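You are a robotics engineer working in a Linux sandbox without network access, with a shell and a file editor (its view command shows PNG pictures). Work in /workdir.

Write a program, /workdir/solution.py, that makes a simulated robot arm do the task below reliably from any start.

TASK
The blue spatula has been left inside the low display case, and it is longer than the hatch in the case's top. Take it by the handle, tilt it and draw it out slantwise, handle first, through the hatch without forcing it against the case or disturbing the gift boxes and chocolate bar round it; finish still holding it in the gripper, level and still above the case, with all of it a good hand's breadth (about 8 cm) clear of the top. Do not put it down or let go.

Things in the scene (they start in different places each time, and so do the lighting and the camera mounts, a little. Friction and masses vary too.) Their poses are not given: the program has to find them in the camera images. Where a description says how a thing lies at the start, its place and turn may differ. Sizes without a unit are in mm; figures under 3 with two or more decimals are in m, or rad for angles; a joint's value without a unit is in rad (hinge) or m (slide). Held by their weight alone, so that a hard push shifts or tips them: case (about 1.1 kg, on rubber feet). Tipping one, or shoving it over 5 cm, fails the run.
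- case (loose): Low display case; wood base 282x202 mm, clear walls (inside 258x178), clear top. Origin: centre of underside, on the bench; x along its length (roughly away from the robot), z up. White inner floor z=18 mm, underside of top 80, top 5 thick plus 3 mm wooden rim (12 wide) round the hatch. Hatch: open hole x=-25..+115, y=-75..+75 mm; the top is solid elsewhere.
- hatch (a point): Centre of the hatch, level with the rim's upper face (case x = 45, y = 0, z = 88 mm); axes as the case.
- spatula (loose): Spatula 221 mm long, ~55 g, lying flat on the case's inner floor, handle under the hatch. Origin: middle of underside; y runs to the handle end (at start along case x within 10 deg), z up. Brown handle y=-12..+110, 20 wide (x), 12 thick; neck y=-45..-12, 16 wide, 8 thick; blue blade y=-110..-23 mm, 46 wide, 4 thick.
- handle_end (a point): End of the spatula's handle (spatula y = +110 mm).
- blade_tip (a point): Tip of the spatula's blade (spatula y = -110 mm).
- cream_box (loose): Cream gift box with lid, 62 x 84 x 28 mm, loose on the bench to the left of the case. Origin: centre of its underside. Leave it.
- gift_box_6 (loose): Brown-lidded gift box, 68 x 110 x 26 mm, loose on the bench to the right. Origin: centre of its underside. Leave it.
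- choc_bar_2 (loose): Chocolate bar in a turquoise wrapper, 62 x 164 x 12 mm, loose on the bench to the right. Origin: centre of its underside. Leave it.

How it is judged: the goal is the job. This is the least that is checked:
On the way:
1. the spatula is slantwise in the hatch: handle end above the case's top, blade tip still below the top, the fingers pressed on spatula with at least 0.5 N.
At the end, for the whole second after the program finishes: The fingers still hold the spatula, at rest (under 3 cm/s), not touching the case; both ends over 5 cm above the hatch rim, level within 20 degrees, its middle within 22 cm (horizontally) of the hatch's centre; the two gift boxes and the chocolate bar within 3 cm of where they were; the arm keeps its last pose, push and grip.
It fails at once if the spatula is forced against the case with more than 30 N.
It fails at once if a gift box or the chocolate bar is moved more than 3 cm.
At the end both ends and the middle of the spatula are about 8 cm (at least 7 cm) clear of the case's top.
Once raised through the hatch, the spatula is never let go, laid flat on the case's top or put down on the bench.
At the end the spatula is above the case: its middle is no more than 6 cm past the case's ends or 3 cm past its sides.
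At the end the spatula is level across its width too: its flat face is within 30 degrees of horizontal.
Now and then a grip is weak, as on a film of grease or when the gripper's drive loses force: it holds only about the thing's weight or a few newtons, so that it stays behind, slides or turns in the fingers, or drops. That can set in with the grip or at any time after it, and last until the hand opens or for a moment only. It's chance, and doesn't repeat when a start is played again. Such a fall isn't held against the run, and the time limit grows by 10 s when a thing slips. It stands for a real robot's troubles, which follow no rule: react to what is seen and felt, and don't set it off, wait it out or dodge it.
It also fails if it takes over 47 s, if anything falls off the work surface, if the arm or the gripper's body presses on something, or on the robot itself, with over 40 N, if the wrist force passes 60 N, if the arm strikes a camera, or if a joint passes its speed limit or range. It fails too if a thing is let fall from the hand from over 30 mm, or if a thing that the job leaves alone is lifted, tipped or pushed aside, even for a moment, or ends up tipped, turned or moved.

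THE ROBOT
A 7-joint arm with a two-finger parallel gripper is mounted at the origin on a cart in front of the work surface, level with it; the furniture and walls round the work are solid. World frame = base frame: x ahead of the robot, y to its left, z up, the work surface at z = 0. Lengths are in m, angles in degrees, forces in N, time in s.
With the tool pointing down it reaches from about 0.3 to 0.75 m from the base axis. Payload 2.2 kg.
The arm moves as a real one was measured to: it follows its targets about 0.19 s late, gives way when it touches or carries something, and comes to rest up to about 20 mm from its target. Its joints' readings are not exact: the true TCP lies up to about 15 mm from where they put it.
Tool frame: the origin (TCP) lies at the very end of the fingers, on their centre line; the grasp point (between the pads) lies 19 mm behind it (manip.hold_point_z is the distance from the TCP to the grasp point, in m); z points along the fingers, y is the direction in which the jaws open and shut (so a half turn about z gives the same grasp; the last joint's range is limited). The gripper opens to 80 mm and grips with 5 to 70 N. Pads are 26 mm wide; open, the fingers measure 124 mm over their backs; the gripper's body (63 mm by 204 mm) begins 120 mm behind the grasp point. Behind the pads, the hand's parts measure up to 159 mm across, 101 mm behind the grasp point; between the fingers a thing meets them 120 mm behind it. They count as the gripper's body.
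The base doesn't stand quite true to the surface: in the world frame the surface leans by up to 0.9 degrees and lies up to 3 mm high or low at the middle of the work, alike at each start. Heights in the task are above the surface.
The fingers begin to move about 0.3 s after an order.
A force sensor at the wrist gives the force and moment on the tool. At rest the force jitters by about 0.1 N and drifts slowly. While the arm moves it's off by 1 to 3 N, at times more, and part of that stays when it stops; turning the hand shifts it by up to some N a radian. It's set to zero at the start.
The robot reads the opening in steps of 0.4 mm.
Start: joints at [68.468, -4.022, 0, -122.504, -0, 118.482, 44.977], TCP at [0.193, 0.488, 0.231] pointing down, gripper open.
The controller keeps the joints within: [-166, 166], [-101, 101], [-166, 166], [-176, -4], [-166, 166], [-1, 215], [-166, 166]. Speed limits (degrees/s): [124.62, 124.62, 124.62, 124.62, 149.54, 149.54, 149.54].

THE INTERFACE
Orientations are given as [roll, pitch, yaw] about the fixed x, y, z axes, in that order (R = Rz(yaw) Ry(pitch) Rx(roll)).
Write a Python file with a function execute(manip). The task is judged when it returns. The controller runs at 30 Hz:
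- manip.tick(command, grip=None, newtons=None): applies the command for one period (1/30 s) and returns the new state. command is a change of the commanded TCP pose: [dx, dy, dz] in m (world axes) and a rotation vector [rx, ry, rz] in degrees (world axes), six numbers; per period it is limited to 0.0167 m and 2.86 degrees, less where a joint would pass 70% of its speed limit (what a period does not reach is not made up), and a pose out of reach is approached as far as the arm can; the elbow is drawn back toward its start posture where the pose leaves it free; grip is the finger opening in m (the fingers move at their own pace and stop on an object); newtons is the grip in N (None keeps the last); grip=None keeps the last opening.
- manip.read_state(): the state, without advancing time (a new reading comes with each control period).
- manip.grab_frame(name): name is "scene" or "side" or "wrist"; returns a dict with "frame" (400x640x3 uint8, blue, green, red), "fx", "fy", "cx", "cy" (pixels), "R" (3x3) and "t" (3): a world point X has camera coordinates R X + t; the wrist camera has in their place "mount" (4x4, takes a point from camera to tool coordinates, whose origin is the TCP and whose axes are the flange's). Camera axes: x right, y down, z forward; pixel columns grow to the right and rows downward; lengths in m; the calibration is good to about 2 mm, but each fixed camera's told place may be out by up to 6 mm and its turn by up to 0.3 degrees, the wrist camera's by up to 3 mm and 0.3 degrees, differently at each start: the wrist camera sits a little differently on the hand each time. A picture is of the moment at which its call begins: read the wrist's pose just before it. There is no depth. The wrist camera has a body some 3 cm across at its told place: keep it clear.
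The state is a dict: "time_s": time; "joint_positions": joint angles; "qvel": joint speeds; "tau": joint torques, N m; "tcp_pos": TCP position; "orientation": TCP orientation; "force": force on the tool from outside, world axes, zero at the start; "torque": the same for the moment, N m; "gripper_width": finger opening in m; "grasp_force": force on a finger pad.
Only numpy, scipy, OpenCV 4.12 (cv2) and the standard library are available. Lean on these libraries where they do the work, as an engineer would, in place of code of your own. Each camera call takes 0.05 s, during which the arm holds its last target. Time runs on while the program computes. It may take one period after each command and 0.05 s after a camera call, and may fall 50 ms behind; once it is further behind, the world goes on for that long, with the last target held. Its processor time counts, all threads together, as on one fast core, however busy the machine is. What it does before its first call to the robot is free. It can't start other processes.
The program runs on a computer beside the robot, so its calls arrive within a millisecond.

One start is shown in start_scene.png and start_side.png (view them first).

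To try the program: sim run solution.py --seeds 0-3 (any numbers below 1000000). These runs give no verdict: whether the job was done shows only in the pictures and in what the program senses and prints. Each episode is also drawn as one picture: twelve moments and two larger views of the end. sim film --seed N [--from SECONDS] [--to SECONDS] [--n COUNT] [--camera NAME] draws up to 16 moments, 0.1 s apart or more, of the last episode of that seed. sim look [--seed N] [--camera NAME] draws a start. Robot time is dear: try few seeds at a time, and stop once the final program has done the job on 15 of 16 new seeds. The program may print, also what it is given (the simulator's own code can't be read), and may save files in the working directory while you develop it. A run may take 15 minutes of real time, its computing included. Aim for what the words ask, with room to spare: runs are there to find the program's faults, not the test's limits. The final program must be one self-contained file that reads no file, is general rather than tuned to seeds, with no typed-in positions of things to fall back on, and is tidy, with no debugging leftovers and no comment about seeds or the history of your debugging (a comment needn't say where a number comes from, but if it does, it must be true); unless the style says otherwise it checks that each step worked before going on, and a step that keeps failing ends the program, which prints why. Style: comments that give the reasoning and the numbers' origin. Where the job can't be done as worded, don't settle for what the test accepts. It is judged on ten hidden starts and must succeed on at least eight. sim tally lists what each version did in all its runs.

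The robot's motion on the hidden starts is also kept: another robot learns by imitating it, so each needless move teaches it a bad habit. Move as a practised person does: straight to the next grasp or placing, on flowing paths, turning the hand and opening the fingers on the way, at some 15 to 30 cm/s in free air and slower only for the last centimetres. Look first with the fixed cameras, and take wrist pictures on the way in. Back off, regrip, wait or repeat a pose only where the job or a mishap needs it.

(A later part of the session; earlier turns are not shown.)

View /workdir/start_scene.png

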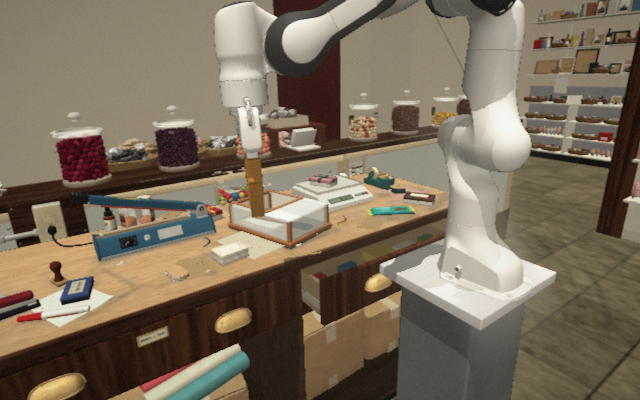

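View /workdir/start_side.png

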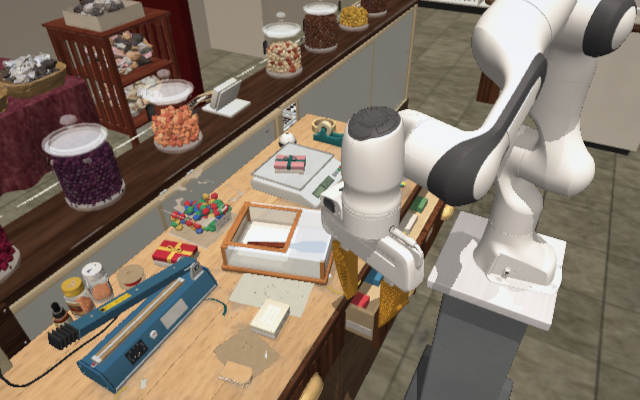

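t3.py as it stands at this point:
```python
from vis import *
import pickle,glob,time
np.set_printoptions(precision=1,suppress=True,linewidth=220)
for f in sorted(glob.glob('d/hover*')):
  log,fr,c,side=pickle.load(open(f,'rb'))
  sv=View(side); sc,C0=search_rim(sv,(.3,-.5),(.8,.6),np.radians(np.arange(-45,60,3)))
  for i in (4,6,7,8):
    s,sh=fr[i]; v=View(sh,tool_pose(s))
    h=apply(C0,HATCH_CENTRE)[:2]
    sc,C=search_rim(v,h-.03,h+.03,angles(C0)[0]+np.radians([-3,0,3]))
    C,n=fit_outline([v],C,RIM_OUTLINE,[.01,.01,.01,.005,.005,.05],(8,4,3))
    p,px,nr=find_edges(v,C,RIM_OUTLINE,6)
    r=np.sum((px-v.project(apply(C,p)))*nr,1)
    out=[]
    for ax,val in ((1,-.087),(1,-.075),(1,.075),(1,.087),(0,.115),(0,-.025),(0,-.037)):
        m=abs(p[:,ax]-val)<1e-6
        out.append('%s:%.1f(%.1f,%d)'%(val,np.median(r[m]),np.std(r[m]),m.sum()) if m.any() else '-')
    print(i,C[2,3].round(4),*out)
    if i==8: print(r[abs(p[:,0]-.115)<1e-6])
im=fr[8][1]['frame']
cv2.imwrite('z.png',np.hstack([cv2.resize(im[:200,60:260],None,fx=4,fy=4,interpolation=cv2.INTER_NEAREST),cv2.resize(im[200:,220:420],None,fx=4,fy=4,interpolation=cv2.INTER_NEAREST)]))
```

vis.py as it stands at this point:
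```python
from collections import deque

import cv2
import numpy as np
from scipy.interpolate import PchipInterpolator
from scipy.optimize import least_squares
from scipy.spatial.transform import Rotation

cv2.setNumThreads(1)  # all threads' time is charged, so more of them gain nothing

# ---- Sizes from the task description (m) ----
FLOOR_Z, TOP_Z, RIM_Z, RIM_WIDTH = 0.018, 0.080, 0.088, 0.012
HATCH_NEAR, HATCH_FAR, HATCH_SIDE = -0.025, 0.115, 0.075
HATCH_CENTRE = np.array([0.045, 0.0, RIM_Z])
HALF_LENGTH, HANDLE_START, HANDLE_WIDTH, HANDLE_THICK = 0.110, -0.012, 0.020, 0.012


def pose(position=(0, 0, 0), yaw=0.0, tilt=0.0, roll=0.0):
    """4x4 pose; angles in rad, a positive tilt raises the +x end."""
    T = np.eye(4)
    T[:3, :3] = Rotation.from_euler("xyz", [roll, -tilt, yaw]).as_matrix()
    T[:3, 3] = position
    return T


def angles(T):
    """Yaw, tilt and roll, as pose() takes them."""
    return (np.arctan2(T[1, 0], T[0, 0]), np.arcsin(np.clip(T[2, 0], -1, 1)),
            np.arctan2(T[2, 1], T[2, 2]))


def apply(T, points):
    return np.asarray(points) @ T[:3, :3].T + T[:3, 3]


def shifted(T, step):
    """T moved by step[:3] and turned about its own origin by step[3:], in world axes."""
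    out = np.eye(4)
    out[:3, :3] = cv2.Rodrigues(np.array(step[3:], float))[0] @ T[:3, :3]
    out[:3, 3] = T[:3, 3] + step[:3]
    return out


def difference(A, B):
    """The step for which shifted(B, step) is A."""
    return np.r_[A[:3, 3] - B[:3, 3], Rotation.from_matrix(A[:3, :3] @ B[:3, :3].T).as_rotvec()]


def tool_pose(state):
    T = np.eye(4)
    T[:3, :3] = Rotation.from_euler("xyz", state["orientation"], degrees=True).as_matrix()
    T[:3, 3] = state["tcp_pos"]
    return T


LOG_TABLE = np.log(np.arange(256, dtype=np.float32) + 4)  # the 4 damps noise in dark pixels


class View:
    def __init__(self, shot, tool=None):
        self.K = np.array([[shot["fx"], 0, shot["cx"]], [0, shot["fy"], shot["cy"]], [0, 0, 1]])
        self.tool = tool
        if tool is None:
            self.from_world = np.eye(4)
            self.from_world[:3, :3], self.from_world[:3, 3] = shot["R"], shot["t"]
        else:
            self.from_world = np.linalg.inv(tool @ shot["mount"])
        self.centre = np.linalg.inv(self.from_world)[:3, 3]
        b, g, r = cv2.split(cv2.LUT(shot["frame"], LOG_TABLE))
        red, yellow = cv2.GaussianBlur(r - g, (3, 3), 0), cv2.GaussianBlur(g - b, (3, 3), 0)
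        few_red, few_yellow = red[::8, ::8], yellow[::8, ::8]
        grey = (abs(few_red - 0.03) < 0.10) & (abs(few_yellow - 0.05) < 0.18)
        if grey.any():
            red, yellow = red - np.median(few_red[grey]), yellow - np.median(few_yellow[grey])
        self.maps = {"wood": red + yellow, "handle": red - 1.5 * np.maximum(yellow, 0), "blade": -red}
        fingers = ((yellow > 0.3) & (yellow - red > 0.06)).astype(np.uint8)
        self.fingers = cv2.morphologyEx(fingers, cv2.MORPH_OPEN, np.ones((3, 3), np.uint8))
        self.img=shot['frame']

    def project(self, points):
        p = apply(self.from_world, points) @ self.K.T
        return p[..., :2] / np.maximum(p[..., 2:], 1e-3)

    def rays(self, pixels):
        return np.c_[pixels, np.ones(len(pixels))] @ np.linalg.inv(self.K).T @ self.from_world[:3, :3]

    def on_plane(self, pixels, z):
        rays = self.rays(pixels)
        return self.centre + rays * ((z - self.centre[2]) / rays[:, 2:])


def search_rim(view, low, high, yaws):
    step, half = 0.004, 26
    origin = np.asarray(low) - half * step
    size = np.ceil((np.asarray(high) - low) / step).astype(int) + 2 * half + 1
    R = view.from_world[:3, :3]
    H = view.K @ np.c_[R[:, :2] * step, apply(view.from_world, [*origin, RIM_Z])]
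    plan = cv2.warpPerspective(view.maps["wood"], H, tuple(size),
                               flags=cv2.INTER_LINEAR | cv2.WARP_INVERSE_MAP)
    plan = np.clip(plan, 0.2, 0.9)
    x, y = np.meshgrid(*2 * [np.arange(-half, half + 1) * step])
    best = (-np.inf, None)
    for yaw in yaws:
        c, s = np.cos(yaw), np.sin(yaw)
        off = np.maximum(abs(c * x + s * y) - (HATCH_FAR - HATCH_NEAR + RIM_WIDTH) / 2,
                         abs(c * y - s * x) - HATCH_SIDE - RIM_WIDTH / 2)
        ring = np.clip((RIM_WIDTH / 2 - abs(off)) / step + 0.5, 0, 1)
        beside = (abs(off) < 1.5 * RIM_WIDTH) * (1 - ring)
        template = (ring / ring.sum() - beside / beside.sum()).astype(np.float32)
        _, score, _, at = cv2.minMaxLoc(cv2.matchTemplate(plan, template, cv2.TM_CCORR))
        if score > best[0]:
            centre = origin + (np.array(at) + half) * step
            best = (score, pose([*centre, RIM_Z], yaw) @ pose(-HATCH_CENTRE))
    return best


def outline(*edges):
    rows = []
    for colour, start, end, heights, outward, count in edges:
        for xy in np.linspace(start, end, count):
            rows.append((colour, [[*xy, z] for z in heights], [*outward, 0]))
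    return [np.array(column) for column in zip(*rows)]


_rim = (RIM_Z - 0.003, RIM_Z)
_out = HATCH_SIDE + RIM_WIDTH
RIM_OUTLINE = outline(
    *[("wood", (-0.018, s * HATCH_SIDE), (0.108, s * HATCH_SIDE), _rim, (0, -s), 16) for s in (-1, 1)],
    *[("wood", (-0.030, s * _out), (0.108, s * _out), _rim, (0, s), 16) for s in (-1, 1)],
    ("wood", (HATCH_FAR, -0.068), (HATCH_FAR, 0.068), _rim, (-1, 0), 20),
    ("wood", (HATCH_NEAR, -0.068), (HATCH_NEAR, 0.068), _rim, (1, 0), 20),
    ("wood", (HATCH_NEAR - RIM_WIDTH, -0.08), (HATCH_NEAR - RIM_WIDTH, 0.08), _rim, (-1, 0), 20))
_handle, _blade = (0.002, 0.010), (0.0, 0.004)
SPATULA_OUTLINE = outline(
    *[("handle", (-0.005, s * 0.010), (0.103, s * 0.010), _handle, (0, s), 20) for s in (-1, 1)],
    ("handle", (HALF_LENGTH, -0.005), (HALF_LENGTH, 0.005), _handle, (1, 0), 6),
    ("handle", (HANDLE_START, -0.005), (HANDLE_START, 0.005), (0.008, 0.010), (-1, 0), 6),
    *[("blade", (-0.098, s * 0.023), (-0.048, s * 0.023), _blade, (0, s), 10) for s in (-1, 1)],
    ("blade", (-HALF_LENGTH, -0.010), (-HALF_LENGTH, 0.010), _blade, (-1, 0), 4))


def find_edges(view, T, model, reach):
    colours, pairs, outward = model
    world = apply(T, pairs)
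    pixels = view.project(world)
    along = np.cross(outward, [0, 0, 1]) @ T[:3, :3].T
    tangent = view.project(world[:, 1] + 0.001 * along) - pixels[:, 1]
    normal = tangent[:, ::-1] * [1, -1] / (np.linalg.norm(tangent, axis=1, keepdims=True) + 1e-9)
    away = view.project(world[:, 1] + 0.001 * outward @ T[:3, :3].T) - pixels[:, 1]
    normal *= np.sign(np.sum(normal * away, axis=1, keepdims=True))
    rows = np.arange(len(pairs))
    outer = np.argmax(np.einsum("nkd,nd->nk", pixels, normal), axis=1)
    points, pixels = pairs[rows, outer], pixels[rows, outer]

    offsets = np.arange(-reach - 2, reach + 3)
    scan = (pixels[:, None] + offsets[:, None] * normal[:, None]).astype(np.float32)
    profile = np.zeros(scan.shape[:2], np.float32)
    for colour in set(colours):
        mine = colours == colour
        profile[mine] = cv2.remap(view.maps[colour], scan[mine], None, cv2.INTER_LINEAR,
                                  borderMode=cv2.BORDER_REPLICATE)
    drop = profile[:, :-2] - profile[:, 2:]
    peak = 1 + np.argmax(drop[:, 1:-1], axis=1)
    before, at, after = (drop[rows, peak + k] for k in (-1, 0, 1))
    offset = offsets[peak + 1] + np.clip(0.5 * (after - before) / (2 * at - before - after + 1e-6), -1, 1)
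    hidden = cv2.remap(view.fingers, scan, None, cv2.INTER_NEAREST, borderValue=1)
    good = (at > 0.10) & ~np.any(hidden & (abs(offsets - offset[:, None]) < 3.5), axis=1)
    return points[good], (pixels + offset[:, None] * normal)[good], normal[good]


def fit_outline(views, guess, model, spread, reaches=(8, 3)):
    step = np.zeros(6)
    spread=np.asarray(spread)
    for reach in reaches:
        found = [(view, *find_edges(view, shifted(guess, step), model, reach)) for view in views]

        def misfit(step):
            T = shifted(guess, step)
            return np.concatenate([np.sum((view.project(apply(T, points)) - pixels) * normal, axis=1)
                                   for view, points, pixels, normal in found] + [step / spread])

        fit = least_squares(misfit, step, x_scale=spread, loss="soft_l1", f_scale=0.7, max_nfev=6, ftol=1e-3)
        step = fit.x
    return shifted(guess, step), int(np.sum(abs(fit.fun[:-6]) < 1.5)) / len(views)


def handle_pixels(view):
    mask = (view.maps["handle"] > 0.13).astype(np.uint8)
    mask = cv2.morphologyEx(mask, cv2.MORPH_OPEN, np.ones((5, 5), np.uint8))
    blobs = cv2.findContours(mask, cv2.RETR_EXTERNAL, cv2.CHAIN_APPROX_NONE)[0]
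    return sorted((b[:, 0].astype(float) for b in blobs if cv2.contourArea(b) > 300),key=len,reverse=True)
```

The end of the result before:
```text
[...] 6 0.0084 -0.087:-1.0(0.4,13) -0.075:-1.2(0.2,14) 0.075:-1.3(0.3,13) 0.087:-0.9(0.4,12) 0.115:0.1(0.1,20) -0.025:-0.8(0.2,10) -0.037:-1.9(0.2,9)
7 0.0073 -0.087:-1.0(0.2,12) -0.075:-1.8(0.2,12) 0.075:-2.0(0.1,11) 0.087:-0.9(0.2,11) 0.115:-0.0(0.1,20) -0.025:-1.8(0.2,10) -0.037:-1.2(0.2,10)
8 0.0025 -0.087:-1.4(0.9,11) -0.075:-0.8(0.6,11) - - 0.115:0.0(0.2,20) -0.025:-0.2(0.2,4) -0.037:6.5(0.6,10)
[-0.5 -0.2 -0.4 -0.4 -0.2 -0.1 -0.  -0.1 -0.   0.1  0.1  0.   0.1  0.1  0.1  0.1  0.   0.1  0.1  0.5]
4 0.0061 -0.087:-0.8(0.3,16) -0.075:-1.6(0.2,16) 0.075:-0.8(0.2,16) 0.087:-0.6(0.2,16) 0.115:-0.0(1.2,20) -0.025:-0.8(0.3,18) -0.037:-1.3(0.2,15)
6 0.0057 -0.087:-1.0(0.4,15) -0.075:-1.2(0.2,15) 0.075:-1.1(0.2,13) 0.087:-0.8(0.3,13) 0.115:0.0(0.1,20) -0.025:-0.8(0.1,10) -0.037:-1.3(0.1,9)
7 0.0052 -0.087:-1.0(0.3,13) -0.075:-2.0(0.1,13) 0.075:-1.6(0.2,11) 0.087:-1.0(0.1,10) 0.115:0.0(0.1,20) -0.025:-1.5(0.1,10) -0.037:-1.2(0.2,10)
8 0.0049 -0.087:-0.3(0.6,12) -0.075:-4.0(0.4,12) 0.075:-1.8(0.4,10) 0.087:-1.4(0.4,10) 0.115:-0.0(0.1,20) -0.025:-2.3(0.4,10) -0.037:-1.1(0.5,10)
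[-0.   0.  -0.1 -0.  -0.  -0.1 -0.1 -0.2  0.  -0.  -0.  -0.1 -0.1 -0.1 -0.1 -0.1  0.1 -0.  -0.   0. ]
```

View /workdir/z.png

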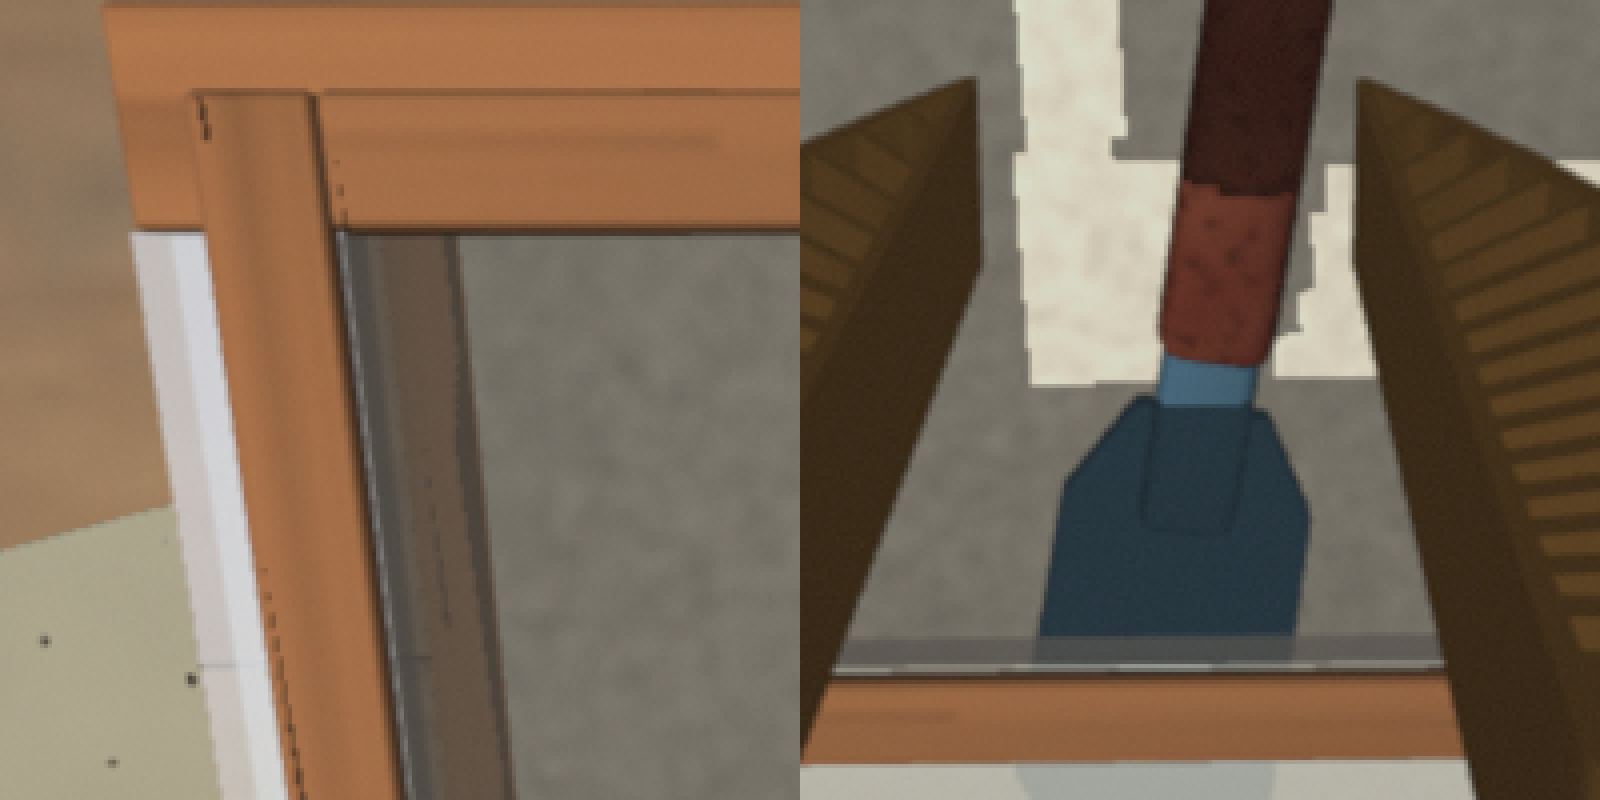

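```bash
cd /workdir; python3 - <<'E'
s=open('vis.py').read()
a=s.index('_rim = (');b=s.index('_handle, _blade')
s=s[:a]+'''_rim = (RIM_Z - 0.002, RIM_Z - 0.001)
_inner, _outer = 0.0005, RIM_WIDTH - 0.0005
RIM_OUTLINE = outline(
    *[("wood", (-0.018, s * (HATCH_SIDE + d)), (0.108, s * (HATCH_SIDE + d)), _rim, (0, s * way), 14)
      for s in (-1, 1) for d, way in ((_inner, -1), (_outer, 1))],
    *[("wood", (HATCH_NEAR - d, -0.068), (HATCH_NEAR - d, 0.068), _rim, (-way, 0), 18)
      for d, way in ((_inner, -1), (_outer, 1))],
    ("wood", (HATCH_FAR + _inner, -0.068), (HATCH_FAR + _inner, 0.068), (TOP_Z + 0.001, RIM_Z - 0.001), (-1, 0), 18))
'''+s[b:]
s=s.replace('(0.002, 0.010), (0.0, 0.004)','(0.003, 0.009), (0.001, 0.003)').replace('(0.008, 0.010)','(0.008, 0.009)')
open('vis.py','w').write(s)
E
cat > t3.py <<'E'
from vis import *
import pickle,glob,time
np.set_printoptions(precision=1,suppress=True,linewidth=220)
def groups(v,C,model,G):
    p,px,nr=find_edges(v,C,model,5)
    r=np.sum((px-v.project(apply(C,p)))*nr,1)*apply(v.from_world@C,p)[:,2]/368*1e3
    out=[]
    for ax,val in G:
        m=abs(p[:,ax]-val)<1e-6
        out.append('%5.1f'%np.median(r[m]) if m.any() else '    -')
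    return ' '.join(out)
for f in sorted(glob.glob('d/hover*')):
  log,fr,c,side=pickle.load(open(f,'rb'))
  sv=View(side); sc,C0=search_rim(sv,(.3,-.5),(.8,.6),np.radians(np.arange(-45,60,3)))
  S=None
  for i in (4,5,6,7,8):
    s,sh=fr[i]; v=View(sh,tool_pose(s))
    h=apply(C0,HATCH_CENTRE)[:2]
    if i==4: sc,C=search_rim(v,h-.03,h+.03,angles(C0)[0]+np.radians([-3,0,3]))
    C,n=fit_outline([v],C,RIM_OUTLINE,[.01,.01,.01,.005,.005,.05],(8,4,3))
    if S is None:
      b=handle_pixels(v)[0]; P=apply(np.linalg.inv(C),v.on_plane(b,C[2,3]+.028))[:,:2]
      d=cv2.fitLine(P.astype(np.float32),cv2.DIST_L2,0,.01,.01).ravel(); e=d[:2]*np.sign(d[0])
      o=d[2:]+e*(((P-d[2:])@e).max()-.11)
      S=pose([*o,FLOOR_Z],np.arctan2(e[1],e[0]))
    S1,m=fit_outline([v],C@S,SPATULA_OUTLINE,[.01,.01,.00001,.0001,.0001,.05],(4,3))
    print(i,apply(C,HATCH_CENTRE)*1e3,np.degrees(angles(C)),n,groups(v,C,RIM_OUTLINE,((1,-.0865),(1,-.0755),(1,.0755),(1,.0865),(0,.1155),(0,-.0255),(0,-.0365))),'|',(np.linalg.inv(C)@S1)[:3,3]*1e3,groups(v,S1,SPATULA_OUTLINE,((1,.01),(1,-.01),(0,.11),(0,-.012),(1,.023),(1,-.023))))
E
python3 t3.py
```

```text
4 [571.7 224.2  97.3] [32.7  1.1 -0.8] 99.0   0.1   0.0   0.1   0.2   0.1   0.1  -0.0 | [-9.8 -1.7 18. ]  -2.1  -0.5  -0.7  -1.2     -     -
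5 [571.  223.   96.2] [32.8  1.2 -0.9] 87.0   0.1   0.1   0.0  -0.0   0.0   0.2  -0.0 | [-9.6 -2.8 18. ]  -1.6  -0.8  -0.6  -0.9     -     -
6 [571.1 222.8  96.2] [32.8  1.3 -1. ] 87.0   0.1   0.1  -0.0  -0.0   0.0   0.1   0.1 | [-9.6 -2.7 18. ]  -1.4  -0.9  -0.6  -0.9     -     -
7 [570.1 223.9  96.2] [32.9  1.4 -1.1] 80.0   0.2   0.1   0.1   0.1   0.0   0.2   0.2 | [-9.7 -2.8 18. ]  -0.6  -0.7  -0.4  -0.8  -0.5  -3.9
8 [569.2 224.8  96.1] [33.   1.4 -1.3] 76.0   0.3   0.3   0.3   0.2   0.0   0.4   0.3 | [-9.6 -2.1 18. ]  -1.1  -0.7  -0.4  -0.7  -1.1  -2.8
4 [585.8 246.2  97.4] [10.   1.6 -0.5] 103.0   0.3  -0.1   0.1   0.4   0.2   0.1  -0.2 | [-2.6 11.6 18. ]  -1.3  -1.2  -0.5  -0.8     -     -
5 [585.3 245.3  97.1] [10.1  1.7 -0.5] 89.0  -0.1  -0.0   0.0   0.1   0.1   0.2   0.1 | [-2.6 11.8 18. ]  -1.2  -1.0  -0.6  -0.9     -  -1.4
6 [585.3 245.1  97. ] [10.1  1.9 -0.5] 88.0  -0.0  -0.0   0.0   0.1   0.1   0.2   0.1 | [-2.8 11.9 18. ]  -1.1  -1.0  -0.5  -0.8     -  -1.3
7 [584.3 246.   97.1] [10.2  2.  -0.6] 82.0   0.1   0.1   0.1   0.1   0.0   0.2   0.1 | [-2.7 11.5 18. ]  -1.0  -1.0  -0.4  -0.7  -2.0  -2.1
8 [583.3 246.8  97. ] [10.3  2.  -0.7] 78.0   0.3   0.3   0.2   0.3   0.0   0.4   0.2 | [-2.7 11.5 18. ]  -1.0  -1.0  -0.3  -0.7  -1.8  -1.8
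4 [577.  276.1  97.9] [17.9  1.5 -0.6] 95.0   0.2   0.0   0.0   0.3   0.1   0.1  -0.2 | [-11.8  -1.7  18. ]  -1.4  -1.4  -0.6  -0.9     -     -
5 [576.4 275.   97.1] [18.   1.7 -0.6] 86.0   0.1   0.0   0.0   0.2   0.1   0.0  -0.1 | [-11.7  -1.8  18. ]  -1.1  -1.1  -0.6  -0.7     -     -
6 [576.5 274.8  97. ] [18.   1.8 -0.7] 84.0   0.0   0.0   0.0   0.2   0.1  -0.0  -0.1 | [-11.7  -1.7  18. ]  -1.1  -1.0  -0.4  -0.6     -     -
7 [575.4 275.7  97. ] [18.1  1.9 -0.7] 78.0   0.1   0.1   0.1   0.2   0.0   0.2   0.1 | [-11.7  -1.6  18. ]  -1.1  -1.0  -0.3  -0.6  -2.3  -2.1
8 [574.5 276.5  97. ] [18.2  2.  -0.7] 75.0   0.2   0.3   0.3   0.3   0.0   0.4   0.2 | [-11.7  -2.   18. ]  -1.0  -1.0  -0.3  -0.5  -1.0  -2.7
4 [547.4 211.   95.8] [-2.   1.4 -0. ] 103.0   0.1   0.0   0.2   0.2   0.0   0.0  -0.1 | [-6.8  5.2 18. ]  -1.5  -1.4  -0.7  -1.4     -     -
5 [546.1 210.7  94.9] [-1.8  1.8 -0.1] 87.0   0.1   0.1   0.0   0.2   0.1   0.3  -0.0 | [-6.7  5.3 18. ]  -1.3  -1.2  -0.6  -1.0     -     -
6 [546.  210.7  94.9] [-1.8  2.  -0.2] 87.0   0.2   0.1   0.1   0.2   0.1   0.2   0.0 | [-6.8  4.7 18. ]  -1.2  -1.3  -0.6  -0.9  -1.1     -
7 [544.8 212.   94.9] [-1.7  2.1 -0.3] 80.0   0.1  -0.0   0.1   0.1   0.0   0.2   0.1 | [-6.8  4.8 18. ]  -1.2  -1.3  -0.4  -0.8  -1.1  -3.3
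8 [543.9 213.1  94.9] [-1.6  2.1 -0.4] 76.0   0.2   0.3   0.2   0.2   0.0   0.4   0.3 | [-6.7  5.  18. ]  -1.1  -1.2  -0.4  -0.7  -0.7  -2.9
```

```bash
cd /workdir; cat > solution.py <<'E'
"""Draw the spatula slantwise out of the display case and hold it level above it.

The side camera finds the hatch's wooden rim. On the way in, the wrist camera fits the rim and
the spatula afresh; being measured from the hand, that cancels the error of the joint readings.
The handle is gripped from above, and the spatula is led through the hatch on a path laid out in
the case's frame, while the wrist camera watches how it sits in the fingers.

Poses are 4x4 matrices, lengths m, angles rad. The spatula's frame is the task's turned a quarter
turn, so that x runs to the handle end, as the case's x does.
"""
from collections import deque

import cv2
import numpy as np
from scipy.interpolate import PchipInterpolator
from scipy.optimize import least_squares
from scipy.spatial.transform import Rotation

cv2.setNumThreads(1)  # every thread's time is charged, so more of them gain nothing

# Sizes and timings from the task description.
FLOOR_Z, TOP_Z, RIM_Z, RIM_WIDTH = 0.018, 0.080, 0.088, 0.012
HATCH_NEAR, HATCH_FAR, HATCH_SIDE = -0.025, 0.115, 0.075
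HATCH_CENTRE = np.array([0.045, 0.0, RIM_Z])
INSIDE = np.array([0.129, 0.089])  # half the case's inner length and width
HALF_LENGTH, HANDLE_START, HANDLE_WIDTH, HANDLE_THICK = 0.110, -0.012, 0.020, 0.012
TIP = np.array([-HALF_LENGTH, 0.0, 0.0])
PERIOD, ARM_LAG = 1 / 30, 0.19

OPENING = 0.044  # 12 mm to spare beside the handle, and 88 mm over the backs in a 150 mm hatch
GRIP_N, LIGHT_GRIP_N = 40.0, 5.0  # the light grip lets the handle swivel between the pads
TIP_GAP = 0.002  # fingertips stop this far above the handle's underside: 10 mm of pad bears on it
GRASP_X = 0.024  # in the case: as near the balance point as keeps the tilting fingers off the rim
TOUCH_N, JAM_N = 6.0, 12.0  # above the sensor's 3 N of error in motion, well under the 30 N limit
MAX_ATTEMPTS = 5

# The way out, as (blade tip x, blade tip z, tilt in degrees) in the case. The handle end swings
# up past the far rim while the tip stays back; only then does the spatula slide forward, at 30
# degrees, until the tip is past the near rim. All gaps to rim and walls stay over 10 mm.
WAY_OUT = np.array([(-0.114, 0.024, 7), (-0.113, 0.026, 16), (-0.095, 0.028, 23),
                    (-0.062, 0.034, 28), (-0.028, 0.049, 30), (-0.002, 0.075, 30),
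                    (0.002, 0.110, 24)])
# Level, with the middle over the hatch, 95 mm above the rim: the hand's breadth plus arm error.
FINISH = (-0.040, RIM_Z + 0.095, 0)


class Failure(Exception):
    """The job can't go on; the message says why."""


# ---------------------------------------------------------------- geometry

def pose(position=(0, 0, 0), yaw=0.0, tilt=0.0, roll=0.0):
    """A positive tilt raises the +x end."""
    T = np.eye(4)
    T[:3, :3] = Rotation.from_euler("xyz", [roll, -tilt, yaw]).as_matrix()
    T[:3, 3] = position
    return T


def yaw_of(T):
    return np.arctan2(T[1, 0], T[0, 0])


def tilt_of(T):
    return np.arcsin(np.clip(T[2, 0], -1, 1))


def apply(T, points):
    return np.asarray(points) @ T[:3, :3].T + T[:3, 3]


def within(frame, T):
    """The pose T as seen from the given frame."""
    return np.linalg.solve(frame, T)


def shifted(T, step):
    """T moved by step[:3] and turned about its own origin by step[3:], both in outer axes."""
    out = np.eye(4)
    out[:3, :3] = cv2.Rodrigues(np.array(step[3:], float))[0] @ T[:3, :3]
    out[:3, 3] = T[:3, 3] + step[:3]
    return out


def difference(A, B):
    """The step for which shifted(B, step) is A."""
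    return np.r_[A[:3, 3] - B[:3, 3], Rotation.from_matrix(A[:3, :3] @ B[:3, :3].T).as_rotvec()]


def ease(u):
    """Progress from 0 to 1 that starts and ends at rest."""
    return 0.5 - 0.5 * np.cos(np.pi * np.clip(u, 0, 1))


# The "hand" frame is the tool frame turned over: z up the fingers, x toward the wrist camera.
TURN_OVER = pose(roll=np.pi)


# ---------------------------------------------------------------- vision

LOG_TABLE = np.log(np.arange(256, dtype=np.float32) + 4)  # the 4 damps noise in dark pixels


class View:
    """One picture with its camera, reduced to colour-ratio maps, which shadows hardly change.

    As (log R/G, log G/B) after white balance, the wrist pictures gave about (0.35, 0.3) for the
    rim, (0.25..0.6, 0.1) for the handle, (-0.3, -0.2) for the blade, (0.27, 0.45) for the fingers.
    """

    def __init__(self, shot, hand=None):
        self.K = np.array([[shot["fx"], 0, shot["cx"]], [0, shot["fy"], shot["cy"]], [0, 0, 1]])
        self.hand = hand
        if hand is None:
            self.from_world = np.vstack([np.c_[shot["R"], shot["t"]], [0, 0, 0, 1]])
        else:
            self.from_world = np.linalg.inv(hand @ TURN_OVER @ shot["mount"])
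        b, g, r = cv2.split(cv2.LUT(shot["frame"], LOG_TABLE))
        red, yellow = cv2.GaussianBlur(r - g, (3, 3), 0), cv2.GaussianBlur(g - b, (3, 3), 0)
        some_red, some_yellow = red[::8, ::8], yellow[::8, ::8]
        grey = (abs(some_red - 0.03) < 0.10) & (abs(some_yellow - 0.05) < 0.18)
        if grey.any():
            red, yellow = red - np.median(some_red[grey]), yellow - np.median(some_yellow[grey])
        self.maps = {"wood": red + yellow, "handle": red - 1.5 * np.maximum(yellow, 0), "blade": -red}
        fingers = ((yellow > 0.3) & (yellow - red > 0.06) & (hand is not None)).astype(np.uint8)
        self.fingers = cv2.morphologyEx(fingers, cv2.MORPH_OPEN, np.ones((3, 3), np.uint8))

    def project(self, points):
        p = apply(self.from_world, points) @ self.K.T
        return (p[..., :2] / np.maximum(p[..., 2:], 1e-3))

    def on_plane(self, pixel, frame, z):
        """Where the pixel's ray meets height z, in the given frame."""
        camera = np.linalg.inv(self.from_world @ frame)
        ray = camera[:3, :3] @ np.linalg.solve(self.K, [*pixel, 1])
        return camera[:3, 3] + ray * (z - camera[2, 3]) / ray[2]

    def sample(self, colours, pixels):
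        """Values at pixels[i, j] of the map colours[i], and whether a finger or the border hides them."""
        pixels = pixels.astype(np.float32)
        values = np.zeros(pixels.shape[:2], np.float32)
        for colour in set(colours):
            rows = colours == colour
            values[rows] = cv2.remap(self.maps[colour], pixels[rows], None, cv2.INTER_LINEAR,
                                     borderMode=cv2.BORDER_REPLICATE)
        return values, cv2.remap(self.fingers, pixels, None, cv2.INTER_NEAREST, borderValue=1) > 0


def outline(*edges):
    """Sample edges given as (colour, from xy, to xy, (lower z, upper z), outward xy, count).

    Each sample has two heights, since the viewpoint decides which one makes the silhouette.
    """
    rows = [(colour, [[*xy, z] for z in heights], [*outward, 0])
            for colour, start, end, heights, outward, count in edges
            for xy in np.linspace(start, end, count)]
    return [np.array(column) for column in zip(*rows)]


def rim_outline():
    """The rim's edges are rounded: in the wrist pictures they show 0.5 mm inside the nominal ones."""
    heights, sides = (RIM_Z - 0.002, RIM_Z - 0.001), ((0.0005, -1), (RIM_WIDTH - 0.0005, 1))
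    far = HATCH_FAR + 0.0005  # this bar is wood down to the top's underside, and has no clear outer edge
    return outline(
        *[("wood", (-0.018, s * (HATCH_SIDE + d)), (0.108, s * (HATCH_SIDE + d)), heights, (0, s * way), 14)
          for s in (-1, 1) for d, way in sides],
        *[("wood", (HATCH_NEAR - d, -0.068), (HATCH_NEAR - d, 0.068), heights, (-way, 0), 18)
          for d, way in sides],
        ("wood", (far, -0.068), (far, 0.068), (TOP_Z + 0.001, RIM_Z - 0.001), (-1, 0), 18))


def spatula_outline():
    """Sizes as measured in the wrist pictures, where each edge lies 0.4 to 2 mm inside the nominal one."""
    handle, blade = (0.003, 0.009), (0.001, 0.003)
    return outline(
        *[("handle", (-0.005, s * 0.009), (0.103, s * 0.009), handle, (0, s), 16) for s in (-1, 1)],
        ("handle", (0.1096, -0.004), (0.1096, 0.004), handle, (1, 0), 8),
        ("handle", (-0.0113, -0.004), (-0.0113, 0.004), (0.008, 0.009), (-1, 0), 8),
        *[("blade", (-0.095, s * 0.0212), (-0.046, s * 0.0212), blade, (0, s), 8) for s in (-1, 1)],
        ("blade", (-0.109, -0.008), (-0.109, 0.008), blade, (-1, 0), 4))


RIM, SPATULA = rim_outline(), spatula_outline()


def find_edges(view, T, model, reach):
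    """Look up to `reach` pixels across each edge sample; returns model points, pixels and normals."""
    colours, pairs, outward = model
    rows = np.arange(len(pairs))
    pixels = view.project(apply(T, pairs))
    along, away = (view.project(apply(T, pairs[:, 1] + 0.001 * way)) - pixels[:, 1]
                   for way in (np.cross(outward, [0, 0, 1]), outward))
    normal = along[:, ::-1] * [1, -1] / (np.linalg.norm(along, axis=1, keepdims=True) + 1e-9)
    normal *= np.sign(np.sum(normal * away, axis=1, keepdims=True))
    outer = np.argmax(np.einsum("nkd,nd->nk", pixels, normal), axis=1)
    points, pixels = pairs[rows, outer], pixels[rows, outer]

    offsets = np.arange(-reach - 2, reach + 3)
    profile, hidden = view.sample(colours, pixels[:, None] + offsets[:, None] * normal[:, None])
    drop = profile[:, :-2] - profile[:, 2:]
    peak = 1 + np.argmax(drop[:, 1:-1], axis=1)
    before, at, after = (drop[rows, peak + k] for k in (-1, 0, 1))
    vertex = 0.5 * (after - before) / np.maximum(2 * at - before - after, 1e-6)
    offset = offsets[peak + 1] + np.clip(vertex, -1, 1)
    good = (at > 0.07) & ~np.any(hidden & (abs(offsets - offset[:, None]) < 3.5), axis=1)
    return points[good], (pixels + offset[:, None] * normal)[good], normal[good]


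def fit_outline(view, guess, model, spread, reaches):
    """Refine a pose on the picture's edges; also returns how many samples agree within 1.5 pixels.

    `spread` is how far the guess may be out, along and about its own axes.
    """
    spread, step = np.array(spread), np.zeros(6)

    def moved(step):
        return guess @ shifted(np.eye(4), step)

    def misfit(step, points, pixels, normal):
        return np.r_[np.sum((view.project(apply(moved(step), points)) - pixels) * normal, axis=1),
                     step / spread]

    for reach in reaches:
        fit = least_squares(misfit, step, args=find_edges(view, moved(step), model, reach),
                            x_scale=spread, loss="soft_l1", f_scale=0.7, max_nfev=6, ftol=1e-3)
        step = fit.x
    return moved(step), int(np.sum(abs(fit.fun[:-6]) < 1.5))


def best_spatula_pose(view, poses):
    """Of many candidate poses, the one with most of the right colour just inside its outline."""
    colours, pairs, outward = SPATULA
    poses = np.asarray(poses)
    sides = []
    for way in (-1, 1):
        points = pairs.mean(axis=1) + way * 0.002 * outward
        world = (points @ poses[:, :3, :3].transpose(0, 2, 1) + poses[:, None, :3, 3]).swapaxes(0, 1)
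        sides.append(view.sample(colours, view.project(world)))
    (inner, inner_hidden), (outer, outer_hidden) = sides
    contrast = np.clip(inner, 0, 0.2) - np.clip(outer, 0, 0.2) * ~outer_hidden
    return poses[np.argmax(np.sum(contrast * ~inner_hidden, axis=0))]


def search_rim(view, low, high, yaws):
    """Match the rim's ring in a plan view at rim height, with the hatch centre between low and high."""
    step, half = 0.004, 26
    origin = np.asarray(low) - half * step
    size = np.ceil((np.asarray(high) - low) / step).astype(int) + 2 * half + 1
    H = view.K @ np.c_[view.from_world[:3, :2] * step, apply(view.from_world, [*origin, RIM_Z])]
    plan = cv2.warpPerspective(view.maps["wood"], H, tuple(size),
                               flags=cv2.INTER_LINEAR | cv2.WARP_INVERSE_MAP)
    plan = np.clip(plan, 0.2, 0.9)  # so that vivid sweets count no more than wood
    x, y = np.meshgrid(*2 * [np.arange(-half, half + 1) * step])
    matches = []
    for yaw in yaws:
        c, s = np.cos(yaw), np.sin(yaw)
        off = np.maximum(abs(c * x + s * y) - (HATCH_FAR - HATCH_NEAR + RIM_WIDTH) / 2,
                         abs(c * y - s * x) - HATCH_SIDE - RIM_WIDTH / 2)
        ring = np.clip((RIM_WIDTH / 2 - abs(off)) / step + 0.5, 0, 1)
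        beside = (abs(off) < 1.5 * RIM_WIDTH) * (1 - ring)
        template = (ring / ring.sum() - beside / beside.sum()).astype(np.float32)
        _, score, _, at = cv2.minMaxLoc(cv2.matchTemplate(plan, template, cv2.TM_CCORR))
        matches.append((score, yaw, at))
    score, yaw, at = max(matches)
    centre = origin + (np.array(at) + half) * step
    # The ring is all but square: of its four turns, the case's x is the one away from the robot.
    yaw += np.pi / 2 * np.round((np.arctan2(centre[1], centre[0]) - yaw) / (np.pi / 2))
    return pose([*centre, RIM_Z], yaw) @ pose(-HATCH_CENTRE), score


def locate_case(manip):
    """The case's pose from a fixed camera, searching all that the arm can reach ahead of it."""
    for name in ("side", "scene"):
        case, score = search_rim(View(manip.grab_frame(name)), (0.30, -0.55), (0.78, 0.55),
                                 np.radians(np.arange(-28, 62, 4)))
        if score > 0.15:  # the rim scored about 0.3 from the side camera
            return case
    raise Failure("neither fixed camera shows the hatch's rim")


def refit_case(view, case, search):
    """The case's pose from a wrist picture, or None. `search` allows for a guess 30 mm out."""
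    if search:
        centre = apply(case, HATCH_CENTRE)[:2]
        case, _ = search_rim(view, centre - 0.03, centre + 0.03, yaw_of(case) + np.radians([-3, 0, 3]))
    case, agreeing = fit_outline(view, case, RIM, [0.01, 0.01, 0.01, 0.01, 0.01, 0.05],
                                 (8, 3) if search else (5,))
    return case if agreeing >= 50 else None  # of 110 samples; the fingers hide up to 35


def handle_ends(view):
    """Pairs of end pixels of the long patches of handle colour.

    A sheen pales the handle toward the rim's colour, so more than one threshold is tried.
    """
    for threshold in (0.09, 0.16):
        mask = (cv2.blur(view.maps["handle"], (5, 5)) > threshold).astype(np.uint8)
        mask = cv2.morphologyEx(mask, cv2.MORPH_OPEN, np.ones((9, 9), np.uint8))
        patches = cv2.findContours(mask, cv2.RETR_EXTERNAL, cv2.CHAIN_APPROX_NONE)[0]
        for patch in sorted(patches, key=cv2.contourArea)[-2:]:
            way, centre = cv2.fitLine(patch, cv2.DIST_L2, 0, 0.01, 0.01).reshape(2, 2)
            along = (patch[:, 0] - centre) @ way
            if np.ptp(along) > 50:
                ends = centre + along.min() * way, centre + along.max() * way
                yield ends
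                yield ends[::-1]


# Ways the spatula can lie, as (blade tip z, tilt). After a fall it may also lie on the top or the
# bench, lean on the rim with its blade on the floor, or lean on the case from outside.
ON_FLOOR = [(FLOOR_Z, 0.0)]
FALLEN = (ON_FLOOR + [(RIM_Z - 0.001, 0.0), (0.0, 0.0)]
          + [(FLOOR_Z, tilt) for tilt in np.radians(np.arange(17, 42, 1.5))]
          + [(2 * HALF_LENGTH * np.sin(tilt), -tilt) for tilt in np.radians(np.arange(22, 50, 3))])


def refit_spatula(view, guess, case):
    """Refine a resting spatula's pose, or None. Lying flat, its height is known from its support."""
    loose = 1.0 if abs(tilt_of(within(case, guess))) > np.radians(5) else 0.01
    spatula, agreeing = fit_outline(view, guess, SPATULA,
                                    [0.005, 0.005, 0.003 * loose, 0.001, 0.01 * loose, 0.05], (5, 3))
    return spatula if agreeing >= 30 else None  # the handle has 48 samples


def find_spatula(view, case, rests):
    """The pose of the spatula lying in one of the given ways, or None."""
    candidates = []
    for end_pixel, neck_pixel in handle_ends(view):
        for tip_z, tilt in rests:
            end, neck = (view.on_plane(pixel, case, tip_z + 0.009 + (HALF_LENGTH + x) * np.sin(tilt))
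                         for pixel, x in ((end_pixel, HALF_LENGTH), (neck_pixel, HANDLE_START)))
            yaw = np.arctan2(*(end - neck)[1::-1])
            for point, x in ((end, HALF_LENGTH), (neck, HANDLE_START)):  # either end may be hidden
                candidates.append(case @ pose(point, yaw, tilt) @ pose((-x, 0, -0.009)))
    return refit_spatula(view, best_spatula_pose(view, candidates), case) if candidates else None


# How the handle can move between the pads: it turns about the grip and slides along itself.
SLIPS = np.array([pose(tilt=turn) @ pose((slide, 0, -HANDLE_THICK / 2))
                  for turn in np.radians(np.arange(-15, 96, 3)) for slide in np.arange(-0.075, 0.04, 0.003)])


def see_in_hand(view, expected):
    """The spatula's pose in the hand frame, or None if it isn't seen between the pads."""
    spread = [0.005, 0.002, 0.001, 0.001, 0.1, 0.02]
    spatula, agreeing = fit_outline(view, view.hand @ expected, SPATULA, spread, (6,))
    return within(view.hand, spatula), agreeing


# ---------------------------------------------------------------- motion

class Arm:
    """Leads the hand along a reference pose, and trims away the error with which it follows."""

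    def __init__(self, manip):
        self.manip = manip
        self.state = manip.read_state()
        self.sent = self.hand
        self.trim = np.zeros(6)
        self.grip, self.newtons = OPENING, GRIP_N
        self.past = deque([(self.state["time_s"], self.hand)], maxlen=12)
        self.forces = deque([self.state["force"]], maxlen=3)
        self.force_zero = np.zeros(3)
        self.rest_at(self.hand)

    @property
    def hand(self):
        roll, pitch, yaw = np.radians(self.state["orientation"])
        return pose(self.state["tcp_pos"], yaw, -pitch, roll) @ TURN_OVER

    @property
    def force(self):
        return np.mean(self.forces, axis=0) - self.force_zero

    def zero_force(self):
        self.force_zero = np.mean(self.forces, axis=0)

    def look(self):
        self.state = self.manip.read_state()
        return View(self.manip.grab_frame("wrist"), self.hand)

    def rest_at(self, hand):
        self.reference, self.origin, self.strokes = hand, hand, []

    def aim(self, goal, seconds):
        """Add a stroke that ends at the goal. Strokes overlap, so the path flows through corrections."""
        step = difference(goal, self.origin) - sum(stroke[0] for stroke in self.strokes)
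        self.strokes.append([step, seconds, 0.0])

    @property
    def time_left(self):
        return max([seconds - done for _, seconds, done in self.strokes] + [0.0])

    def step(self, trimming=True):
        """One control period."""
        for stroke in self.strokes:
            stroke[2] += PERIOD
        self.reference = shifted(self.origin, sum((step * ease(done / seconds)
                                                   for step, seconds, done in self.strokes), np.zeros(6)))
        now = self.state["time_s"]
        self.past.append((now, self.reference))
        if trimming:
            # Compare with where the hand should be after its lag; the faster it goes, the less that says.
            due = min(self.past, key=lambda entry: abs(entry[0] - now + ARM_LAG))[1]
            speed = np.linalg.norm(difference(self.reference, due)[:3]) / ARM_LAG
            self.trim += 2.0 * PERIOD * difference(due, self.hand) / (1 + (speed / 0.08) ** 2)
            self.trim = np.clip(self.trim, *np.outer([-1, 1], 3 * [0.02] + 3 * [0.06]))
        move = difference(shifted(self.reference, self.trim), self.sent)
        # Stay inside the controller's step limits, as what it clips would be lost.
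        move /= max(1, np.linalg.norm(move[:3]) / 0.016, np.linalg.norm(move[3:]) / np.radians(2.8))
        self.sent = shifted(self.sent, move)
        self.state = self.manip.tick(np.r_[move[:3], np.degrees(move[3:])], self.grip, self.newtons)
        self.forces.append(self.state["force"])

    def run(self, until_left=0.0):
        while self.time_left > until_left + 1e-6:
            self.step()

    def wait(self, seconds):
        for _ in range(round(seconds / PERIOD)):
            self.step()

    def holding(self):
        return self.state["gripper_width"] > 0.6 * HANDLE_WIDTH and self.state["grasp_force"] > 0.5


def duration(start, goal):
    """Seconds for a stroke: the ease peaks at 1.57 times its mean, here 30 cm/s and 60 degrees/s."""
    step = difference(goal, start)
    return max(0.6, np.linalg.norm(step[:3]) / 0.19, np.linalg.norm(step[3:]) / np.radians(38))


def timed_path(poses, slow):
    """One pose per period on a smooth curve through the poses; `slow` marks those in tight places."""
    steps = np.array([difference(T, poses[0]) for T in poses])
    legs = np.diff(steps, axis=0)
    # Mean speeds of 8 and 15 cm/s; a turn counts as the way it moves a point 15 cm off, the blade tip.
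    lengths = np.hypot(np.linalg.norm(legs[:, :3], axis=1), 0.15 * np.linalg.norm(legs[:, 3:], axis=1))
    times = np.r_[0, np.cumsum(np.maximum(lengths, 1e-3) / np.where(slow[1:], 0.08, 0.15))]
    count = max(15, round(times[-1] / PERIOD))
    ramps = ease(np.minimum(np.arange(count), np.arange(count)[::-1]) / 12 + 0.1)
    curve = PchipInterpolator(times, steps)(times[-1] * np.cumsum(ramps) / ramps.sum())
    return [shifted(poses[0], step) for step in curve]


# ---------------------------------------------------------------- the job

def grasp_pose(case, spatula):
    """The hand's pose for a grip across the handle, square to it as far as the arm's reach allows."""
    lying = within(case, spatula)
    along = np.clip(GRASP_X - lying[0, 3], 0.025, 0.060)
    tilt = np.clip(tilt_of(lying), np.radians(-10), np.radians(35))
    return case @ pose(apply(lying, [along, 0, TIP_GAP]), yaw_of(lying), tilt)


def backed_off(hand, distance):
    return hand @ pose((0, 0, distance))


def look_pose(case, height):
    return case @ pose((GRASP_X, 0, height))


def take(arm, case, rests):
    """Close in on the handle from a stroke toward the look pose, and grip it.

    Returns the case's refined pose and the spatula's pose in the hand, or None for it on a miss.
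    """
    spatula = None
    for left in (0.35, 0.0, 0.0):
        arm.run(until_left=left)
        view = arm.look()
        seen = refit_case(view, case, search=True)
        case = case if seen is None else seen
        spatula = None if seen is None else find_spatula(view, case, rests)
        if spatula is not None:
            break
        arm.wait(0.2)
    else:
        raise Failure("the wrist camera does not show the rim and the spatula's handle")

    goal = grasp_pose(case, spatula)
    height = within(goal, arm.reference)[2, 3]
    over = backed_off(goal, np.clip(height, 0.05, 0.11))
    arm.aim(over, duration(arm.reference, over))
    arm.run(until_left=0.45)
    arm.aim(backed_off(goal, 0.008), 1.0)
    arm.run(until_left=0.5)
    arm.zero_force()

    # A second, closer picture steers the last centimetres.
    view = arm.look()
    seen = refit_case(view, case, search=False)
    if seen is not None:
        spatula, case = seen @ within(case, spatula), seen
    seen = refit_spatula(view, spatula, case)
    spatula = spatula if seen is None else seen
    goal = grasp_pose(case, spatula)
    arm.aim(goal, 0.7)
    for _ in range(round(2.0 / PERIOD)):
        arm.step()
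        error = within(goal, arm.hand)[:3, 3]
        if np.linalg.norm(arm.force) > TOUCH_N:
            arm.rest_at(backed_off(arm.hand, 0.001))
            break
        if error[2] < 0.003 and abs(error[1]) < 0.003:  # the rest is done while the fingers get going
            break
    if error[2] > 0.006:
        print("the fingers stopped %.0f mm short of the handle" % (1000 * error[2]))
        return case, None

    arm.grip, arm.newtons = 0.0, GRIP_N
    for _ in range(round(1.2 / PERIOD)):
        arm.step(trimming=arm.state["grasp_force"] < 0.5)
        if arm.state["grasp_force"] > 0.6 * GRIP_N:
            break
    if not arm.holding() or arm.state["gripper_width"] > 1.3 * HANDLE_WIDTH:
        print("the fingers did not close on the handle")
        return case, None
    held = within(arm.hand, spatula)
    return case, pose((held[0, 3], 0, held[2, 3]), tilt=tilt_of(held))  # the pads centre and align it


def way_out(lying):
    """Spatula poses in the case from where it is to the finish, and which of them are tight."""
    tip, yaw = apply(lying, TIP), yaw_of(lying)
    # Keep its own line, unless that would run the blade or the fingers near the hatch's sides.
    out_yaw = np.clip(yaw, *np.radians([-12, 12]))
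    out_y = np.clip(lying[1, 3], -0.02, 0.02)

    def at(x, z, degrees):
        return pose((x, out_y + x * np.tan(out_yaw), z), out_yaw, np.radians(degrees)) @ pose(-TIP)

    def raised(height):
        return pose((0, 0, height)) @ lying

    if tip[2] > TOP_Z or np.any(abs(tip[:2]) > INSIDE + 0.005):
        lowest = min(tip[2], apply(lying, -TIP)[2])
        between = [raised(RIM_Z + 0.03 - lowest)] if lowest < RIM_Z + 0.01 else []
    elif tilt_of(lying) < np.radians(12):
        between = [at(*key) for key in WAY_OUT]
    else:
        between = [raised(0.008)] + [at(max(x, tip[0]), z, degrees) for x, z, degrees in WAY_OUT
                                     if z > tip[2] + 0.012 and (x > tip[0] or z > TOP_Z - 0.01)]
    poses = [lying] + between + [at(*FINISH)]
    return poses, np.array([apply(T, TIP)[2] < 0.04 for T in poses])


def draw_out(arm, case, held):
    poses, slow = way_out(within(case, arm.reference @ held))
    path = timed_path([case @ T @ np.linalg.inv(held) for T in poses], slow)
    arm.zero_force()
    for count, hand in enumerate(path + 30 * path[-1:]):
        arm.rest_at(hand)
        arm.step()
        if count % 9 == 4:
            now, n = see_in_hand(arm.look(), held)
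            d = difference(now, held)
            print(count, n, np.round(d[:3] * 1000, 1), np.round(np.degrees(d[3:]), 1), np.round(arm.force, 1), arm.state["gripper_width"], round(arm.state["grasp_force"], 1))


def execute(manip):
    case = locate_case(manip)
    arm = Arm(manip)
    above = look_pose(case, RIM_Z + 0.06)
    arm.aim(above, duration(arm.hand, above))
    case, held = take(arm, case, ON_FLOOR)
    print(arm.state["time_s"], held[:3, 3], np.degrees(tilt_of(held)), within(case, arm.hand)[:3, 3], arm.trim)
    draw_out(arm, case, held)
E
cat > clear.py <<'E'
from solution import *
def box_d(p,lo,hi):
    return np.linalg.norm(np.maximum(np.maximum(lo-p,p-hi),0),axis=1).min()
obs={'near':([-.135,-.1,.08],[-.025,.1,.088]),'far':([.115,-.1,.08],[.135,.1,.088]),'back':([-.14,-.1,0],[-.129,.1,.08]),'front':([.129,-.1,0],[.14,.1,.08]),'L':([-.14,.075,.08],[.14,.1,.088]),'R':([-.14,-.1,.08],[.14,-.075,.088])}
def grid(x0,x1,w,z0,z1,n=60): return np.array([(x,y,z) for x in np.linspace(x0,x1,n) for y in(-w,w) for z in np.linspace(z0,z1,2 if z1<.05 else 40)])
sp=np.vstack([grid(-.012,.11,.01,0,.012),grid(-.045,-.012,.008,0,.008),grid(-.11,-.04,.023,0,.004)])
fing=grid(-.015,.015,.028,0,.12,2)
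for x,y,yaw,t in[(-.012,0,0,0),(-.012,.015,10,0),(0,-.015,10,0),(.015,0,0,0),(None,0,0,20),(None,0,0,28),(None,0,0,36)]:
    t=np.radians(t)
    L=pose((x,y,.018),np.radians(yaw)) if x is not None else pose((.115-.07/np.tan(t),0,.018),0,t)@pose(-TIP)
    G=grasp_pose(np.eye(4),L);held=within(G,L)
    P,s=way_out(L);path=timed_path([T@np.linalg.inv(held) for T in P],s)
    k=0 if x is not None else 12
    print(x,y,yaw,len(path)/30,{n:(round(1e3*min(box_d(apply(h@held,sp),*map(np.array,b)) for h in path[k:])),round(1e3*min(box_d(apply(h,fing),*map(np.array,b)) for h in path[k:]))) for n,b in obs.items()})
    if x==0: print(np.round([np.linalg.norm(difference(a,b)[:3])*3000 for a,b in zip(path[1:],path)])[::3],np.round([np.linalg.norm(difference(a,b)[3:])*30*57 for a,b in zip(path[1:],path)])[::3])
E
python3 clear.py
cat > harness.py <<'E'

_execute = execute
def execute(manip):
    import pickle, time
    class M:
        log=[]; frames=[]; hold_point_z=manip.hold_point_z
        def read_state(s): return manip.read_state()
        def tick(s,c,grip=None,newtons=None):
            grip,newtons=fault(manip.read_state(),grip,newtons)
            st=manip.tick(c,grip,newtons); s.log.append((st,c,grip,newtons)); return st
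        def grab_frame(s,n):
            st=manip.read_state(); f=manip.grab_frame(n); s.frames.append((n,st,f)); return f
    m=M()
    try: _execute(m)
    finally:
        t=manip.read_state()['time_s']
        end={n:manip.grab_frame(n) for n in('side','scene','wrist')}; end['s']=manip.read_state()
        name='d/run_%d.pkl'%int(time.time()*1000); print('end',round(t,2),name)
        pickle.dump((m.log,m.frames,end),open(name,'wb'))
def fault(st,grip,newtons): return grip,newtons
E
cat solution.py harness.py > dev.py
```

```text
-0.012 0 0 2.7666666666666666 {'near': (11, 29), 'far': (15, 39), 'back': (7, 131), 'front': (25, 53), 'L': (52, 47), 'R': (52, 47)}
-0.012 0.015 10 2.7666666666666666 {'near': (9, 23), 'far': (17, 37), 'back': (5, 125), 'front': (26, 51), 'L': (30, 24), 'R': (65, 63)}
0 -0.015 10 2.7666666666666666 {'near': (10, 12), 'far': (17, 38), 'back': (10, 114), 'front': (19, 52), 'L': (60, 54), 'R': (37, 31)}
[ 1.  3.  6.  7.  7.  7.  6.  6.  6.  7.  8.  7.  7.  8.  9. 11. 18. 18.
 18. 17. 17. 10.  7.  8. 10.  9.  4.  0.] [ 2.  8. 16. 21. 22. 24. 25. 25. 24. 25. 23. 18. 15. 13. 11. 11. 12.  4.
  0.  0. 30. 45. 47. 54. 58. 44. 19.  2.]
0.015 0 0 2.8 {'near': (11, 18), 'far': (16, 39), 'back': (14, 120), 'front': (4, 53), 'L': (52, 47), 'R': (52, 47)}
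None 0 0 1.7 {'near': (17, 54), 'far': (23, 39), 'back': (56, 153), 'front': (36, 54), 'L': (52, 47), 'R': (52, 47)}
None 0 0 1.1333333333333333 {'near': (20, 124), 'far': (38, 40), 'back': (121, 218), 'front': (52, 54), 'L': (52, 59), 'R': (52, 59)}
None 0 0 1.1 {'near': (42, 143), 'far': (37, 49), 'back': (136, 234), 'front': (51, 58), 'L': (52, 68), 'R': (52, 68)}
```

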